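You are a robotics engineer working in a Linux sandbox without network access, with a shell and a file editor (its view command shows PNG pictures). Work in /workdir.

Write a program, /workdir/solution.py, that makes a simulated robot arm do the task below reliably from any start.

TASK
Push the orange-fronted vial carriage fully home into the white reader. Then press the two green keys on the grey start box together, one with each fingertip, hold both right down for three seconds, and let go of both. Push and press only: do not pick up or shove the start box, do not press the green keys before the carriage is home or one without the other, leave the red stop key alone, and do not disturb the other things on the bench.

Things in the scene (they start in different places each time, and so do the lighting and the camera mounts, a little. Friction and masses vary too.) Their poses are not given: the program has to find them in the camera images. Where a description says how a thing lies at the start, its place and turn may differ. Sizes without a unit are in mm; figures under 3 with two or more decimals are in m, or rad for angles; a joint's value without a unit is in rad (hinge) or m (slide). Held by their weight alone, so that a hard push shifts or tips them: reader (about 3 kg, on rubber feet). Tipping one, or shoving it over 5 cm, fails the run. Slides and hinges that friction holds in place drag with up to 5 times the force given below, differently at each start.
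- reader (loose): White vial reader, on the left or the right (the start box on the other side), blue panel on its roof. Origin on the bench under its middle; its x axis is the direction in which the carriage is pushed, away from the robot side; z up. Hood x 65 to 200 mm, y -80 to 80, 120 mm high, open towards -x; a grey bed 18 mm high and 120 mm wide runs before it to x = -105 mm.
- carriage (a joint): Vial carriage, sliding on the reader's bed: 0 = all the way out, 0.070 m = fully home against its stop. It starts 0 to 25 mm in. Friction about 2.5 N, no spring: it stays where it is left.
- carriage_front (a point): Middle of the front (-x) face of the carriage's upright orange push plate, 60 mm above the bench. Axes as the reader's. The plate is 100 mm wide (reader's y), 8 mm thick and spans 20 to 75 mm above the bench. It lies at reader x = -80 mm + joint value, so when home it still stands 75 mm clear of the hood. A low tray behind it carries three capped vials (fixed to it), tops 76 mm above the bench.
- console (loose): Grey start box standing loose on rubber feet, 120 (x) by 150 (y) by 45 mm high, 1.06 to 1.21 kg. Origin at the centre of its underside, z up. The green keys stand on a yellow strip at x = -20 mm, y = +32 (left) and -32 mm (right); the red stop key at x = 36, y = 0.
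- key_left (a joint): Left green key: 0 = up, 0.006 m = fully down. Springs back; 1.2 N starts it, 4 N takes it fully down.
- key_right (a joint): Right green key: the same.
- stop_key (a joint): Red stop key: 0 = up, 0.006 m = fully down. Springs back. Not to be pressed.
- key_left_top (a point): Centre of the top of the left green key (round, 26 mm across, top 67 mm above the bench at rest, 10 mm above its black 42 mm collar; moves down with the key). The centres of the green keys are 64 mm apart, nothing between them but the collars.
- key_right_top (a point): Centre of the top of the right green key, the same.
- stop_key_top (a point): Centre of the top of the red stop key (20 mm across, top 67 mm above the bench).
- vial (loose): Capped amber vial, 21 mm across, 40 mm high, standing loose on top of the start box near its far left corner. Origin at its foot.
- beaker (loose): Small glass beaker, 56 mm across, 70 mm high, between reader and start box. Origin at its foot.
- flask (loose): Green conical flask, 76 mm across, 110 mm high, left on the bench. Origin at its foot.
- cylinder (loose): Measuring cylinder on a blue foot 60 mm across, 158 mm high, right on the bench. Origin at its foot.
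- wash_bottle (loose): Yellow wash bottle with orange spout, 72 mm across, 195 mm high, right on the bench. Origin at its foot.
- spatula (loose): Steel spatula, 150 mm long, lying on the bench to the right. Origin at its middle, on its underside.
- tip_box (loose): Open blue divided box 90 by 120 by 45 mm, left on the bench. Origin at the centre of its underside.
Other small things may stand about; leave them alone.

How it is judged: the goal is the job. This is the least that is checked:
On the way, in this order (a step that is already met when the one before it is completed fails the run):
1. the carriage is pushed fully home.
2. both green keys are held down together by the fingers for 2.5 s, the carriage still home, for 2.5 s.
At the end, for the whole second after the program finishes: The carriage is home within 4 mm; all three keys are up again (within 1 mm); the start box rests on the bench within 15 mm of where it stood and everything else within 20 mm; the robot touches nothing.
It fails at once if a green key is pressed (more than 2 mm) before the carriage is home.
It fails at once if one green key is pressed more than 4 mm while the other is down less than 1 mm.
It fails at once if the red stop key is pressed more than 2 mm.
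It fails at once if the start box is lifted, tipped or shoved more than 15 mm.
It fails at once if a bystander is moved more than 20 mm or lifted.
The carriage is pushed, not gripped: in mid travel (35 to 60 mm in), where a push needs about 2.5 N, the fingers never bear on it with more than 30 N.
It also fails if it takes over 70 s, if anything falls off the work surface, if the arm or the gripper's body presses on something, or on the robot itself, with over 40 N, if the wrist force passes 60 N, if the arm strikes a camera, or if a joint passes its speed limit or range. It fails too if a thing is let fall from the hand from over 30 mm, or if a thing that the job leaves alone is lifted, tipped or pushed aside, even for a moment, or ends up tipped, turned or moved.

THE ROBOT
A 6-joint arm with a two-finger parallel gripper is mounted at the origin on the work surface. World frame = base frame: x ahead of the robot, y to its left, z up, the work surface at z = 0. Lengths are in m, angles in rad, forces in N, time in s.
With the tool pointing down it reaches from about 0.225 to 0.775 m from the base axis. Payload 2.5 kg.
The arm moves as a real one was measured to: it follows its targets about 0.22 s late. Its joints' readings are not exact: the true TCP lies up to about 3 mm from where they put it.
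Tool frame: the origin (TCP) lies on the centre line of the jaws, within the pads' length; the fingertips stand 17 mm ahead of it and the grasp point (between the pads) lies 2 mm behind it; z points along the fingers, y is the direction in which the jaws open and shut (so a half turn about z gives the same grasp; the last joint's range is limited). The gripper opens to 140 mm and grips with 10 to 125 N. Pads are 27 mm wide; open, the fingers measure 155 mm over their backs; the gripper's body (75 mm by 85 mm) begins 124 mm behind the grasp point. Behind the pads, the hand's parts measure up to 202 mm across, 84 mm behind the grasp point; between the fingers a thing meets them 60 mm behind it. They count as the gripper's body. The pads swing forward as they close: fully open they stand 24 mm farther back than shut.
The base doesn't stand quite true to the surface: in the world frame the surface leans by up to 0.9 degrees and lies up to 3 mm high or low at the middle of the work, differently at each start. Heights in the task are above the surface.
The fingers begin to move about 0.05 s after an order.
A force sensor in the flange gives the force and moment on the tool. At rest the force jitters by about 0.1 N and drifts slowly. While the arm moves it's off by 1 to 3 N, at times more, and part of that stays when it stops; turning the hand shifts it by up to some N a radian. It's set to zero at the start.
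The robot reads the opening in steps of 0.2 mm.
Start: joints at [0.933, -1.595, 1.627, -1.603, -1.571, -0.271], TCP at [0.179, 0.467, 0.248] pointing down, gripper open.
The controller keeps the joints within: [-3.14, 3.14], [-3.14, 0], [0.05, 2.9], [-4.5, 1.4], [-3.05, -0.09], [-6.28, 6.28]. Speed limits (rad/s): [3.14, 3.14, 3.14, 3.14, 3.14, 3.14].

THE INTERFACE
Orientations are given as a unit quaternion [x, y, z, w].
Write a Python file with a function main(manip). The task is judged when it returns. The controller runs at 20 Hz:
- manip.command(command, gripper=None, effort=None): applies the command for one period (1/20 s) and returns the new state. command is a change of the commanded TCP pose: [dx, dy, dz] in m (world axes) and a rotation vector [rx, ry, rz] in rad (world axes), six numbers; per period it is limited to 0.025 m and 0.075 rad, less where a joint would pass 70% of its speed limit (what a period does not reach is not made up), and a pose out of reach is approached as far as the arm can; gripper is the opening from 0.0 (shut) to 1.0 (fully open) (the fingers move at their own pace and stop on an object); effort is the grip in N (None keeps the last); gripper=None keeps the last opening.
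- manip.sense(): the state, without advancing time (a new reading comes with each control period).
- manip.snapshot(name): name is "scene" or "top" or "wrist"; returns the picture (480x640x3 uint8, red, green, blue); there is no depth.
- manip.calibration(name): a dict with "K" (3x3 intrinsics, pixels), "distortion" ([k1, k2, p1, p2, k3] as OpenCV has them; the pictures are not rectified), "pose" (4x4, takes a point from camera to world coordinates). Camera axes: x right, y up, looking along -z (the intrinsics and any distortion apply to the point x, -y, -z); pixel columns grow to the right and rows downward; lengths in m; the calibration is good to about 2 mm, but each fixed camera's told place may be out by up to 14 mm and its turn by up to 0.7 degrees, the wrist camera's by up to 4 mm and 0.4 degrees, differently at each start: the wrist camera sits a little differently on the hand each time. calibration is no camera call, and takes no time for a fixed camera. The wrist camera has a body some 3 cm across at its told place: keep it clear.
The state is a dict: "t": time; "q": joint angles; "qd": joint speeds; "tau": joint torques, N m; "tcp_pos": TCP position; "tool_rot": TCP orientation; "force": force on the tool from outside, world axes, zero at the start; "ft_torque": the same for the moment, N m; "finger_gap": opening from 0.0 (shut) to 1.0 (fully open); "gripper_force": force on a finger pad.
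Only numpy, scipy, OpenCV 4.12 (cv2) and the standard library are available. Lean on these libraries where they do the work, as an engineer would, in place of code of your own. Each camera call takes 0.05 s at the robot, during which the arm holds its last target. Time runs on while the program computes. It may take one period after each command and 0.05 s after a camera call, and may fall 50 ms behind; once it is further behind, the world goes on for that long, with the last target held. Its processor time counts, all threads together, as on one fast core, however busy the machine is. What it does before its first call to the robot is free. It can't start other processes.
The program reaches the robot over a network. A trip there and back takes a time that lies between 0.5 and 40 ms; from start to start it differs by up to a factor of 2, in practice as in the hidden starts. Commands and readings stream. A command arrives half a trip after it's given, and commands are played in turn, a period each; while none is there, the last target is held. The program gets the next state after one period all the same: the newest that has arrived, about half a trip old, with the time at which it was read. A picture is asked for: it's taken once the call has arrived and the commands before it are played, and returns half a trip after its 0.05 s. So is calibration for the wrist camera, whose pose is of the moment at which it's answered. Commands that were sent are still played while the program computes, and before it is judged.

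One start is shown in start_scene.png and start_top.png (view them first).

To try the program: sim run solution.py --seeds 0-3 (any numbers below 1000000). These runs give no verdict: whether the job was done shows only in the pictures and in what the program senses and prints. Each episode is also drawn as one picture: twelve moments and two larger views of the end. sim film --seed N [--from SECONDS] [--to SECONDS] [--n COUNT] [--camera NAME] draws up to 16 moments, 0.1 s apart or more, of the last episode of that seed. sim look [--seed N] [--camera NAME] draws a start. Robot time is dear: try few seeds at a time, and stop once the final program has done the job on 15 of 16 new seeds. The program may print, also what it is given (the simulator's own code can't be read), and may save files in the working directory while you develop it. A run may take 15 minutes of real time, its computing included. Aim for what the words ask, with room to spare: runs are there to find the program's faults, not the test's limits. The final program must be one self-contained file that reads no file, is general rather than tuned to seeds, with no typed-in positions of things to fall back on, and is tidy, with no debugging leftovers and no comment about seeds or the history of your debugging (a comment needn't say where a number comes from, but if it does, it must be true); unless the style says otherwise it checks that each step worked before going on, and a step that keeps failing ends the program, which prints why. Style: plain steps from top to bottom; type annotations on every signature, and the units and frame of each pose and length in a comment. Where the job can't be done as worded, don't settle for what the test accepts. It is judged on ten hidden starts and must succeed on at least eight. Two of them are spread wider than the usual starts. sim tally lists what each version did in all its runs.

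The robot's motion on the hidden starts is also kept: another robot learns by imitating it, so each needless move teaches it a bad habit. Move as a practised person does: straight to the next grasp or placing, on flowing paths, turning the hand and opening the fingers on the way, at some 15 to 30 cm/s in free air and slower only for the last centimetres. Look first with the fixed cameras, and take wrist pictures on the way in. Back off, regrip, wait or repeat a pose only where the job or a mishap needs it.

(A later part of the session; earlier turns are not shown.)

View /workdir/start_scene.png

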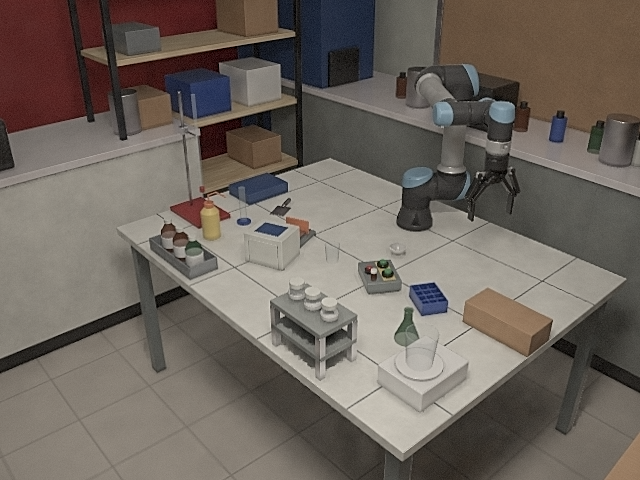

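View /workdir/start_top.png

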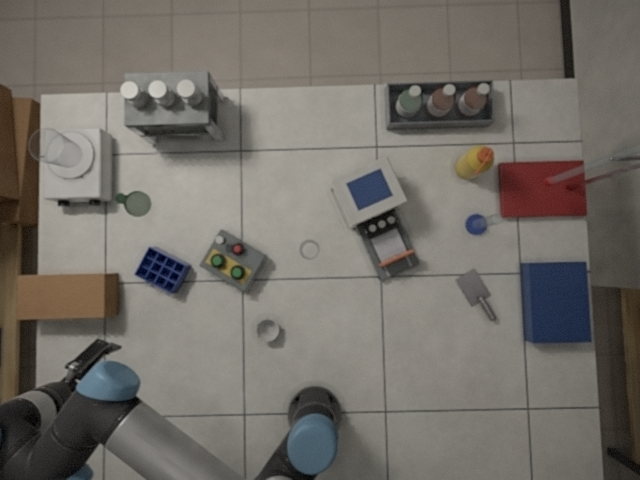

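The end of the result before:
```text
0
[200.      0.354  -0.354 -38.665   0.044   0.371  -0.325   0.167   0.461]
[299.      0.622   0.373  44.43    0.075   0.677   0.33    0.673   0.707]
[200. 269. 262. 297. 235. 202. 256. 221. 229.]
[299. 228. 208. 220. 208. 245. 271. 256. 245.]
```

```bash
cd /workdir; cat solution.py wrap.txt > dev.py; sim run dev.py --seeds 220,221,245,269; python3 an2.py $(ls d/r* | tail -4) | grep -v -e '^F' ; sed -n 1,260p solution.py
```

View /workdir/m.png

```text
seed 220: ran (16.55 s)
  peaks (forces smoothed over 0.04 s; joint_speed as a share of its limit): {'wrist_N': 20.4, 'joint_speed': 0.21}
  printed:
    Done: carriage home, both keys held for three seconds and let go.
    d/r013_17872.pkl
seed 221: ran (16.37 s)
  peaks (forces smoothed over 0.04 s; joint_speed as a share of its limit): {'wrist_N': 23.02, 'joint_speed': 0.29}
  printed:
    Done: carriage home, both keys held for three seconds and let go.
    d/r014_17877.pkl
seed 245: ran (15.98 s)
  peaks (forces smoothed over 0.04 s; joint_speed as a share of its limit): {'wrist_N': 19.8, 'joint_speed': 0.3}
  printed:
    Done: carriage home, both keys held for three seconds and let go.
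    d/r012_17875.pkl
seed 269: ran (17.08 s)
  peaks (forces smoothed over 0.04 s; joint_speed as a share of its limit): {'wrist_N': 27.76, 'joint_speed': 0.3}
  printed:
    Done: carriage home, both keys held for three seconds and let go.
    d/r015_17876.pkl
seed 220 drawn, picture: /workdir/pics/film_16_220.png
seed 221 drawn, picture: /workdir/pics/film_16_221.png
seed 245 drawn, picture: /workdir/pics/film_16_245.png
seed 269 drawn, picture: /workdir/pics/film_16_269.png
4 run
===== d/r012_17875.pkl stroke 51.2
reader moved [0.1 0.  0. ] left(top) [np.float64(-0.0)]
x [-0.9  0.9  2.9  5.   7.2  9.7 12.4 15.4 18.4 21.4 24.4 27.2 29.9 32.5 34.9 37.  39.  40.8 42.4 43.8 45.  46.  46.8 47.5 48.1 48.6 49.1 49.6 50.  50.4 50.7 50.8 50.9 50.9 50.7 50.4 49.6 47.9 45.7 43.4 41.  38.8 36.9
 35.4 34.2 33.4 32.8 32.5 32.5 32.9 33.8 35.1 37.1 39.6 42.7]
pad [ 0.   3.7  3.9  3.9  4.   4.   4.   4.   4.   4.   4.   3.9  3.9  3.9  3.9  3.8  3.8  3.8  3.8  3.7  3.7  3.7  3.7  3.7  3.7  3.7  3.7  3.7  3.7  3.7  7.4 10.8 13.9 13.3 10.   3.6  0.   0.   0.   0.   0.   0.   0.
  0.   0.   0.   0.   0.   0.   0.   0.   0.   0.   0.   0. ]
 -0.5 -0.9  0.4 -0.   0.1  0.4  0.8  0.2  0.6 -0.2  0.1 -0.2]
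 -0.1 -0.4 -0.5 -0.7 -0.2 -0.4  0.2 -0.8  0.2  0.1 -0.3  0.4]
keys k 23 z [ 66.1  64.6  63.3  61.9  60.5  59.6  59.5  59.4  59.3  59.3  59.3  59.3  59.3  59.3  59.3  59.2  59.2  59.2  59.2  59.2  59.2  59.1  59.1  59.1  59.1  59.1  59.1  59.   59.   59.   59.   59.   59.   59.   59.   59.
  58.9  59.   59.2  61.4  67.9  79.4  94.1 107.7]
pad [ 0.   2.7  3.9  5.2  6.4  9.9 13.1 14.9 16.  16.8 17.3 17.5 17.7 17.7 17.6 17.5 17.4 17.3 17.2 17.1 17.  17.  17.  17.  17.  17.  17.1 17.1 17.1 17.2 17.2 17.2 17.2 17.1 17.2 17.3 17.5 17.5  9.6  5.4  0.   0.   0.
  0. ]
diff [  0.8  -1.    0.2 -10.7  -2.7  -1.3  -4.7  -4.5  -9.3  -7.9  -8.6 -12.2 -12.9 -10.2 -10.9 -11.7 -12.4 -13.2 -10.4  -9.7  -9.1  -5.2  -9.8 -10.6  -6.4  -8.   -7.7 -10.   -9.  -10.3 -13.  -10.1  -9.2  -9.1  -8.2  -6.5
  -7.7  -3.1   1.7  -0.2  11.7   2.4   5.4  11. ]
gaps [0.13, 0.14] first 0.1583
===== d/r013_17872.pkl stroke 49.0
reader moved [-0.2 -0.1  0. ] left(top) [np.float64(0.6)]
x [-0.7  0.7  2.6  4.7  6.9  9.5 12.3 15.2 18.2 21.1 23.9 26.7 29.2 31.6 33.9 35.9 37.8 39.4 40.9 42.1 43.1 44.  44.7 45.3 45.8 46.3 46.8 47.2 47.6 48.  48.4 48.6 48.7 48.8 48.6 48.4 48.1 47.3 45.5 43.3 40.9 38.5 36.4
 34.4 32.9 31.7 30.8 30.3 30.3]
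pad [ 0.   8.1  8.4  8.6  8.7  8.8  8.8  8.8  8.9  8.8  8.8  8.8  8.9  8.9  8.8  8.7  8.7  8.7  8.7  8.7  8.7  8.5  8.6  8.6  8.6  8.5  8.5  8.6  8.6  8.5  9.6 12.7 15.3 17.3 15.4 11.8  4.8  0.   0.   0.   0.   0.   0.
  0.   0.   0.   0.   0.   0. ]
  0.1 -0.1  0.5  0.4  0.4 -0.1]
 -0.7 -0.8 -0.6 -0.   0.4 -0.3]
keys k 23 z [ 71.3  69.8  68.4  67.   65.6  64.6  64.4  64.3  64.2  64.2  64.2  64.1  64.1  64.1  64.1  64.1  64.   64.   64.   64.   64.   64.   64.   64.   64.   64.   64.   64.   64.   64.   64.   64.   64.   64.   64.   64.
  64.   64.   64.   64.   64.   64.   64.   64.   64.   64.   64.   64.   64.1  65.2  69.9  79.4  93.2 107.7]
pad [ 0.   2.6  3.9  5.2  6.5  7.3 12.9 15.2 16.6 17.5 17.8 17.8 17.7 17.5 17.3 17.1 17.3 17.5 17.6 17.8 17.9 18.  18.1 18.1 18.1 18.1 18.1 18.1 18.1 18.  18.  18.  18.  18.  18.  18.  18.  18.  18.  18.  18.  18.  18.
 18.  18.  18.  18.  18.  14.8  6.7  2.2  0.   0.   0. ]
diff [ -1.7  -1.6  -1.2   0.9  -3.8   0.2  -7.9 -10.6 -11.4 -10.9 -12.5 -13.3 -10.8 -12.4  -9.6 -10.9  -7.8 -10.5  -6.3  -3.8  -4.9  -4.6  -0.5  -2.   -1.1  -3.5  -3.   -6.   -1.8   0.1  -2.6  -2.4  -1.6  -0.8  -2.3  -1.7
  -0.2  -1.6  -1.8  -2.   -3.3  -3.2  -1.6   0.3  -2.   -4.4  -2.    0.5  -0.4  -2.8   3.7  -0.2  -0.6  -9.7]
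gaps [0.13, 0.12] first 0.15
===== d/r014_17877.pkl stroke 65.4
reader moved [-0. -0.  0.] left(top) [np.float64(3.3)]
x [-1.   1.   2.8  4.9  7.1  9.6 12.4 15.5 18.7 21.9 25.3 28.6 31.9 35.1 38.2 41.1 43.9 46.4 48.8 51.  53.  54.8 56.4 57.8 58.9 59.9 60.7 61.4 62.  62.5 62.8 63.  63.1 63.1 63.  62.8 62.5 61.8 60.6 59.2 57.5 55.9 54.1
 52.4 50.9 49.4 48.2 47.1 46.1 45.3 44.7 44.3]
pad [ 0.   7.   6.6  6.7  6.8  6.8  6.8  6.9  6.9  6.9  6.8  6.8  6.8  6.8  6.8  6.8  6.7  6.7  6.6  6.6  6.6  6.6  6.6  6.5  6.5  6.5  6.4  6.4  6.5  6.5 10.5 14.1 17.4 16.3 13.   8.8  2.6  0.   0.   0.   0.   0.   0.
  0.   0.   0.   0.   0.   0.   0.   0.   0. ]
 -0.8 -0.6 -0.3  0.3 -0.  -0.6 -0.3 -0.4 -0.5]
 -0.2 -1.  -0.8 -0.8 -0.9 -1.  -0.9 -0.3 -0.8]
keys k 26 z [ 67.1  65.7  64.3  62.9  61.5  60.3  60.1  60.   60.   59.9  59.9  59.9  59.9  59.9  59.9  59.8  59.8  59.8  59.8  59.8  59.7  59.7  59.7  59.7  59.7  59.7  59.7  59.7  59.7  59.7  59.7  59.7  59.7  59.7  59.7  59.7
  59.7  59.7  59.7  59.7  59.7  59.7  59.7  59.7  59.7  59.7  59.7  59.7  59.7  59.7  59.7  59.8  60.7  65.1  74.2  87.8 102.3]
pad [ 0.   1.5  3.7  5.   6.3  8.4 16.3 19.3 20.8 21.2 20.8 20.  19.1 18.1 17.3 16.7 16.2 16.  16.  16.3 16.6 16.9 17.1 17.3 17.5 17.7 17.8 17.8 17.9 18.  18.1 18.1 18.1 18.1 18.1 18.1 18.1 18.  18.  18.  18.  18.  18.
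 18.  18.  18.  18.  18.  18.  18.  18.  15.4  6.8  2.6  0.   0.   0. ]
diff [  6.2   0.2  -2.5  -2.9  -4.9  -5.2 -14.1 -18.2 -16.  -17.8 -17.1 -15.2 -14.7 -14.4 -14.  -11.6 -14.3 -11.7 -12.8  -8.1  -2.1  -2.4  -0.7   2.    0.4   3.7   3.6  -2.2  -2.3   0.8  -2.4  -5.1  -3.9  -4.8  -4.8  -6.1
  -3.9  -6.   -5.5  -3.9  -6.1  -5.8  -3.3  -4.8  -3.8  -2.5  -5.3  -3.5  -5.6  -5.1  -4.1  -4.3   2.1   1.4   8.9  -2.5  11.4]
gaps [0.14, 0.13] first 0.15
===== d/r015_17876.pkl stroke 63.6
reader moved [ 0.1 -0.1  0. ] left(top) [np.float64(0.7)]
x [-0.8  0.8  2.7  4.7  6.9  9.4 12.2 15.2 18.4 21.7 25.  28.3 31.6 34.7 37.7 40.5 43.2 45.7 48.  50.1 52.  53.7 55.2 56.4 57.5 58.4 59.2 59.8 60.3 60.8 61.3 61.7 62.2 62.6 63.  63.4 63.6 63.7 63.8 63.8 63.6 63.3 62.5
 60.8 58.6 56.2 53.8 51.6 49.7 48.2 47.  46.1 45.6 45.2 45.2]
pad [ 0.   8.2  8.3  8.5  8.6  8.6  8.7  8.7  8.7  8.7  8.7  8.7  8.7  8.7  8.6  8.6  8.6  8.6  8.5  8.5  8.5  8.5  8.4  8.4  8.3  8.3  8.3  8.3  8.3  8.3  8.3  8.4  8.4  8.3  8.4  8.4 12.4 15.7 18.7 17.5 13.7  6.1  0.
  0.   0.   0.   0.   0.   0.   0.   0.   0.   0.   0.   0. ]
 -0.1  0.  -0.  -0.4  0.  -0.3 -0.  -0.5  0.1  0.5  0.2  0.3]
 -1.4 -1.9 -2.2 -1.9 -0.6 -1.6 -1.5 -1.  -1.3 -0.4 -0.6  0.1]
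keys k 21 z [ 68.5  66.9  65.4  63.9  62.5  61.8  61.7  61.6  61.6  61.6  61.6  61.6  61.6  61.6  61.6  61.6  61.6  61.5  61.5  61.5  61.5  61.5  61.5  61.5  61.5  61.5  61.5  61.5  61.5  61.5  61.5  61.5  61.5  61.5  61.5  61.5
  61.5  61.5  61.5  61.5  61.5  61.5  61.5  61.5  61.5  61.5  61.5  61.5  61.5  61.5  61.5  62.6  67.2  76.3  89.9 104.4]
pad [ 0.   2.9  4.2  5.6  6.9 16.7 22.1 24.8 25.4 24.4 22.7 20.8 18.9 17.3 16.2 15.4 15.  15.3 15.9 16.5 17.1 17.6 17.9 18.2 18.3 18.3 18.2 18.1 18.  18.  18.  18.  18.  18.  18.  18.  18.  18.  18.  18.  18.  18.  18.
 18.  18.  18.  18.  18.  18.  18.  14.8  6.7  2.3  0.   0.   0. ]
diff [  3.4   2.3  -0.3  -0.6   1.3  -8.8 -12.5 -15.5 -17.1 -16.9 -10.7 -12.4 -10.3 -10.3  -7.   -9.5  -7.5  -8.8  -5.3   0.   -2.5   3.7   2.6   4.2   4.    3.1   6.    2.1   2.7   3.4   0.6   3.9   0.4   1.7   2.6   3.1
   1.5   1.3   1.1   0.6   0.5   0.7   1.4   0.4   0.9   1.    1.8  -1.    1.3  -0.6   0.8   1.6   3.   -1.3   1.4  -4.6]
gaps [0.13, 0.13] first 0.1583
"""Push the vial carriage home, then hold both green start keys down for three seconds.

Lengths are in m, angles in rad, forces in N and times in s. Positions are in the world
(base) frame unless a comment says otherwise. The hand is steered by the point between its
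fingertips. Its yaw is the heading of the tool's x axis, square to the way the jaws open.
"""
from dataclasses import dataclass
from itertools import combinations
from typing import Any, Optional

import cv2
import numpy as np
from scipy.interpolate import BSpline
from scipy.spatial.transform import Rotation, Slerp

cv2.setNumThreads(1)

UP = np.array([0.0, 0.0, 1.0])  # unit vector, world frame
PERIOD = 0.05  # s, one control period

# Reader. Heights are m above the bench; other lengths are m along the reader's axes.
PANEL_HEIGHT = 0.121
PANEL_SIZE = np.array([0.100, 0.080])  # y by x
PANEL_TO_HOME = 0.145  # x, from the plate's front face when home to the panel's centre
PLATE_HEIGHT = 0.075
PLATE_WIDTH = 0.100
PLATE_THICKNESS = 0.008
STROKE_RANGE = (0.045, 0.070)  # x, travel left to the carriage at the start

# Start box. Heights are m above the bench; other lengths are m across its top.
KEY_HEIGHT = 0.067
KEY_WALL = 0.010  # height of the green wall that shows above the collar
KEY_DIAMETER = 0.026
KEY_SPACING = 0.064
KEY_TRAVEL = 0.006
KEY_START_FORCE = 1.2  # N
KEY_FULL_FORCE = 4.0  # N

# Hand. Lengths are m in the tool frame.
TCP_TO_TIPS = np.array([0.0, 0.0, 0.0145])  # at the opening for the keys
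SENSOR_TO_TIPS = 0.342  # z, from the point about which moments are read to the fingertips
PAD_HALF_WIDTH = 0.0135  # x
PAD_THICKNESS = 0.0075  # y
FULL_OPENING = 0.140  # y
KEY_OPENING = (KEY_SPACING - PAD_THICKNESS) / FULL_OPENING  # share of fully open
TOUCH_FORCE = 1.0  # N, on both pads together
PICTURE_AGE = 0.05  # s, from a picture to the state that comes back with it

# Free motion. Heights are m, world frame, of the fingertips.
CRUISE_SPEED = 0.28  # m/s
LOOK_SPEED = 0.14  # m/s, while a wrist picture is taken
ACCELERATION = 0.6  # m/s^2
TURN_RATE = 1.2  # rad/s
CROSSING_HEIGHT = 0.235  # over the tall things near the base
TRANSFER_HEIGHT = 0.210  # over the reader's hood
PLATE_LOOK_HEIGHT = 0.130
KEY_LOOK_HEIGHT = 0.145

# The push. Lengths are m along the reader's x axis. The reader can slide at little more
# than the carriage's drag, so the hand leans and sinks to press it down on its feet.
PUSH_LEAN = 0.17  # rad, fingertips trailing
PUSH_SINK = 0.08  # m down per m ahead
PUSH_HEIGHT = 0.050  # m, world frame, of the fingertips as they meet the plate
MEET_SPEED = 0.04  # m/s
PUSH_SPEED = 0.07  # m/s
CREEP_SPEED = 0.008  # m/s
CREEP_ZONE = 0.002  # the creep starts this far before the stop is expected
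STOP_WINDOW = 0.007  # the stop must be felt within this of where it is expected
STOP_FORCE = 2.0  # N above the sliding drag
JAM_FORCE = 25.0  # N

# The press.
PRESS_SPEED = 0.015  # m/s
PRESS_FORCE = 18.0  # N, on both keys together
ARM_GIVE = 0.0008  # m, by which arm and fingers yield under about that force
PRESS_GAIN = 8e-6  # m per period for each N of force error
ROLL_TRIM = 0.009  # rad, the roll at which the fingertips bear evenly on average
ROLL_LIMIT = 0.035  # rad
LEVEL_GAIN = 6e-5  # rad per period for each N of difference between the keys
LEVEL_DEADBAND = 1.5  # N
HOLD_TIME = 3.05  # s

ATTEMPTS = 3


class StepFailed(Exception):
    """A step did not work, and the job cannot go on."""


def heading(yaw: float) -> np.ndarray:
    """Level unit vector (world frame) at a yaw (rad)."""
    return np.array([np.cos(yaw), np.sin(yaw), 0.0])


def yaw_of(vector: np.ndarray) -> float:
    """Heading (rad) of a vector in the world frame."""
    return float(np.arctan2(vector[1], vector[0]))


def nearest_half_turn(yaw: float, reference: float) -> float:
    """The yaw (rad), give or take half turns, that lies nearest to the reference (rad)."""
    return reference + (yaw - reference + np.pi / 2) % np.pi - np.pi / 2


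def hand_turn(yaw: float, lean: float = 0.0, roll: float = 0.0) -> Rotation:
    """Orientation (world frame) of the downward hand, leaning ahead and rolled sideways (rad)."""
    return Rotation.from_euler("ZYX", [yaw, lean, np.pi + roll])


def pose_matrix(turn: Rotation, position: np.ndarray) -> np.ndarray:
    """The 4x4 pose with this orientation and position (m), in their frame."""
    return np.vstack([np.c_[turn.as_matrix(), position], [0.0, 0.0, 0.0, 1.0]])


def at_height(point: np.ndarray, z: float) -> np.ndarray:
    """The point (m, world frame) moved straight up or down to height z (m)."""
    return np.array([point[0], point[1], z])


# ---------------------------------------------------------------- seeing


@dataclass
class View:
    """A picture and the calibration of the camera that took it."""

    image: np.ndarray  # red, green, blue
    intrinsics: np.ndarray  # pixels
    distortion: np.ndarray
    pose: np.ndarray  # 4x4, camera frame to world frame, m

    @property
    def eye(self) -> np.ndarray:
        """Where the camera is (m, world frame)."""
        return self.pose[:3, 3]

    def on_plane(self, pixels: np.ndarray, z: float) -> np.ndarray:
        """Where the pixels' rays meet the level plane at height z (m, world frame)."""
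        flat = cv2.undistortPoints(pixels.reshape(-1, 1, 2).astype(float), self.intrinsics,
                                   self.distortion).reshape(-1, 2)
        rays = np.c_[flat[:, 0], -flat[:, 1], -np.ones(len(flat))] @ self.pose[:3, :3].T
        return self.eye + rays * ((z - self.eye[2]) / rays[:, 2:])


@dataclass
class Patch:
    """A patch of one colour, laid out on a level plane."""

    outline: np.ndarray  # Nx3, m, world frame
    centre: np.ndarray  # m, world frame: middle of the tightest rectangle around it
    size: np.ndarray  # m, long and short side of that rectangle
    yaw: float  # rad, world frame: heading of the short side, up to a half turn


@dataclass
class Carriage:
    front: np.ndarray  # m, world frame: middle of the top edge of the plate's front face
    yaw: float  # rad, world frame: direction of the push
    stroke: float  # m, travel left until it is home


@dataclass
class Keys:
    middle: np.ndarray  # m, world frame: halfway between the tops of the green keys
    yaw: float  # rad, world frame: square to the line of the keys, up to a half turn


def find_patches(view: View, colour: str, z: float) -> list[Patch]:
    """All patches of a colour, taken to lie at height z (m, world frame)."""
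    zoom = 4  # outlines are traced on an enlarged crop, to a fraction of a pixel
    grey = np.median(view.image[::8, ::8].reshape(-1, 3), axis=0)
    balanced = cv2.GaussianBlur(view.image.astype(np.float32), (3, 3), 0.6)
    red, green, blue = (c * float(grey.mean() / g) for c, g in zip(cv2.split(balanced), grey))
    if colour == "green":
        strength = green - np.maximum(red, blue)
    elif colour == "blue":
        strength = blue - np.maximum(red, green)
    else:
        strength = red - np.maximum(green, blue)
    count, labels, stats, _ = cv2.connectedComponentsWithStats((strength > 9).astype(np.uint8))
    patches = []
    for label in range(1, count):
        left, top, width, height, area = stats[label]
        if not 20 <= area <= 20000:
            continue
        left, top = max(left - 2, 0), max(top - 2, 0)
        crop = np.s_[top:top + height + 4, left:left + width + 4]
        own = (labels[crop] == label).astype(np.uint8)
        level = 0.5 * np.percentile(strength[crop][own > 0], 80)
        alone = strength[crop] * cv2.dilate(own, np.ones((3, 3), np.uint8))
        mask = cv2.resize(alone, None, fx=zoom, fy=zoom) > level
        contours, _ = cv2.findContours(mask.astype(np.uint8), cv2.RETR_EXTERNAL,
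                                       cv2.CHAIN_APPROX_NONE)
        pixels = max(contours, key=cv2.contourArea).reshape(-1, 2)
        outline = view.on_plane((pixels + 0.5) / zoom - 0.5 + (left, top), z)
        centre, sides, degrees = cv2.minAreaRect(outline[:, :2].astype(np.float32))
        yaw = np.radians(degrees) + (np.pi / 2 if sides[0] > sides[1] else 0.0)
        patches.append(Patch(outline, at_height(centre, z), np.sort(sides)[::-1], yaw))
    return patches


def find_plates(view: View) -> list[Patch]:
    """Orange patches that have about the shape of the push plate."""
    return [patch for patch in find_patches(view, "orange", PLATE_HEIGHT)
            if 0.8 * PLATE_WIDTH < patch.size[0] < 1.35 * PLATE_WIDTH and patch.size[1] < 0.045]


def plate_front(view: View, plate: Patch, yaw: float) -> np.ndarray:
    """Middle of the top front edge (m, world frame) of a plate that faces along yaw (rad).

    The plate's lower parts spread towards the camera in the picture, so it is measured
    from the edges that lie farthest from the camera: those belong to its top.
    """
    front = at_height(view.eye, PLATE_HEIGHT)
    for axis, extent, trim in ((heading(yaw), PLATE_THICKNESS, 15),
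                               (heading(yaw + np.pi / 2), PLATE_WIDTH, 1)):
        low, high = np.percentile((plate.outline - view.eye) @ axis, [trim, 100 - trim])
        if low > 0:
            front = front + axis * (high - extent / 2)
        elif high < 0:
            front = front + axis * (low + extent / 2)
        else:
            front = front + axis * (low + high) / 2
    return front - heading(yaw) * PLATE_THICKNESS / 2


def find_carriage(view: View) -> Optional[Carriage]:
    """The carriage in a top view: an orange plate squarely before a blue panel."""
    panels = [patch for patch in find_patches(view, "blue", PANEL_HEIGHT)
              if np.abs(patch.size - PANEL_SIZE).max() < 0.015]
    best, least_misfit = None, 1.0
    for plate in find_plates(view):
        for panel in panels:
            yaw = yaw_of(panel.centre - plate.centre)
            front = plate.centre - heading(yaw) * PLATE_THICKNESS / 2
            stroke = (panel.centre - front) @ heading(yaw) - PANEL_TO_HOME
            misfit = max(abs(stroke - np.mean(STROKE_RANGE)) / 0.035,
                         abs(np.sin(panel.yaw - yaw)) / 0.2, abs(np.sin(plate.yaw - yaw)) / 0.2)
            if misfit < least_misfit:
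                best, least_misfit = Carriage(front, yaw, stroke), misfit
    return best


def refine_carriage(view: View, rough: Carriage) -> Optional[Carriage]:
    """The carriage in a wrist view, near where the top camera saw it."""
    for plate in find_plates(view):
        front = plate_front(view, plate, rough.yaw)
        if np.linalg.norm(front - rough.front) < 0.05 and abs(np.sin(plate.yaw - rough.yaw)) < 0.2:
            return Carriage(front, rough.yaw, rough.stroke)
    return None


def find_keys(view: View, close_up: bool) -> Optional[Keys]:
    """The pair of round green patches that best fits the keys.

    In a close-up their spacing is sharp enough to give their height as well.
    """
    z = KEY_HEIGHT - KEY_WALL / 2  # m: an outline takes in the key's wall as well as its top
    discs = []
    for patch in find_patches(view, "green", z):
```

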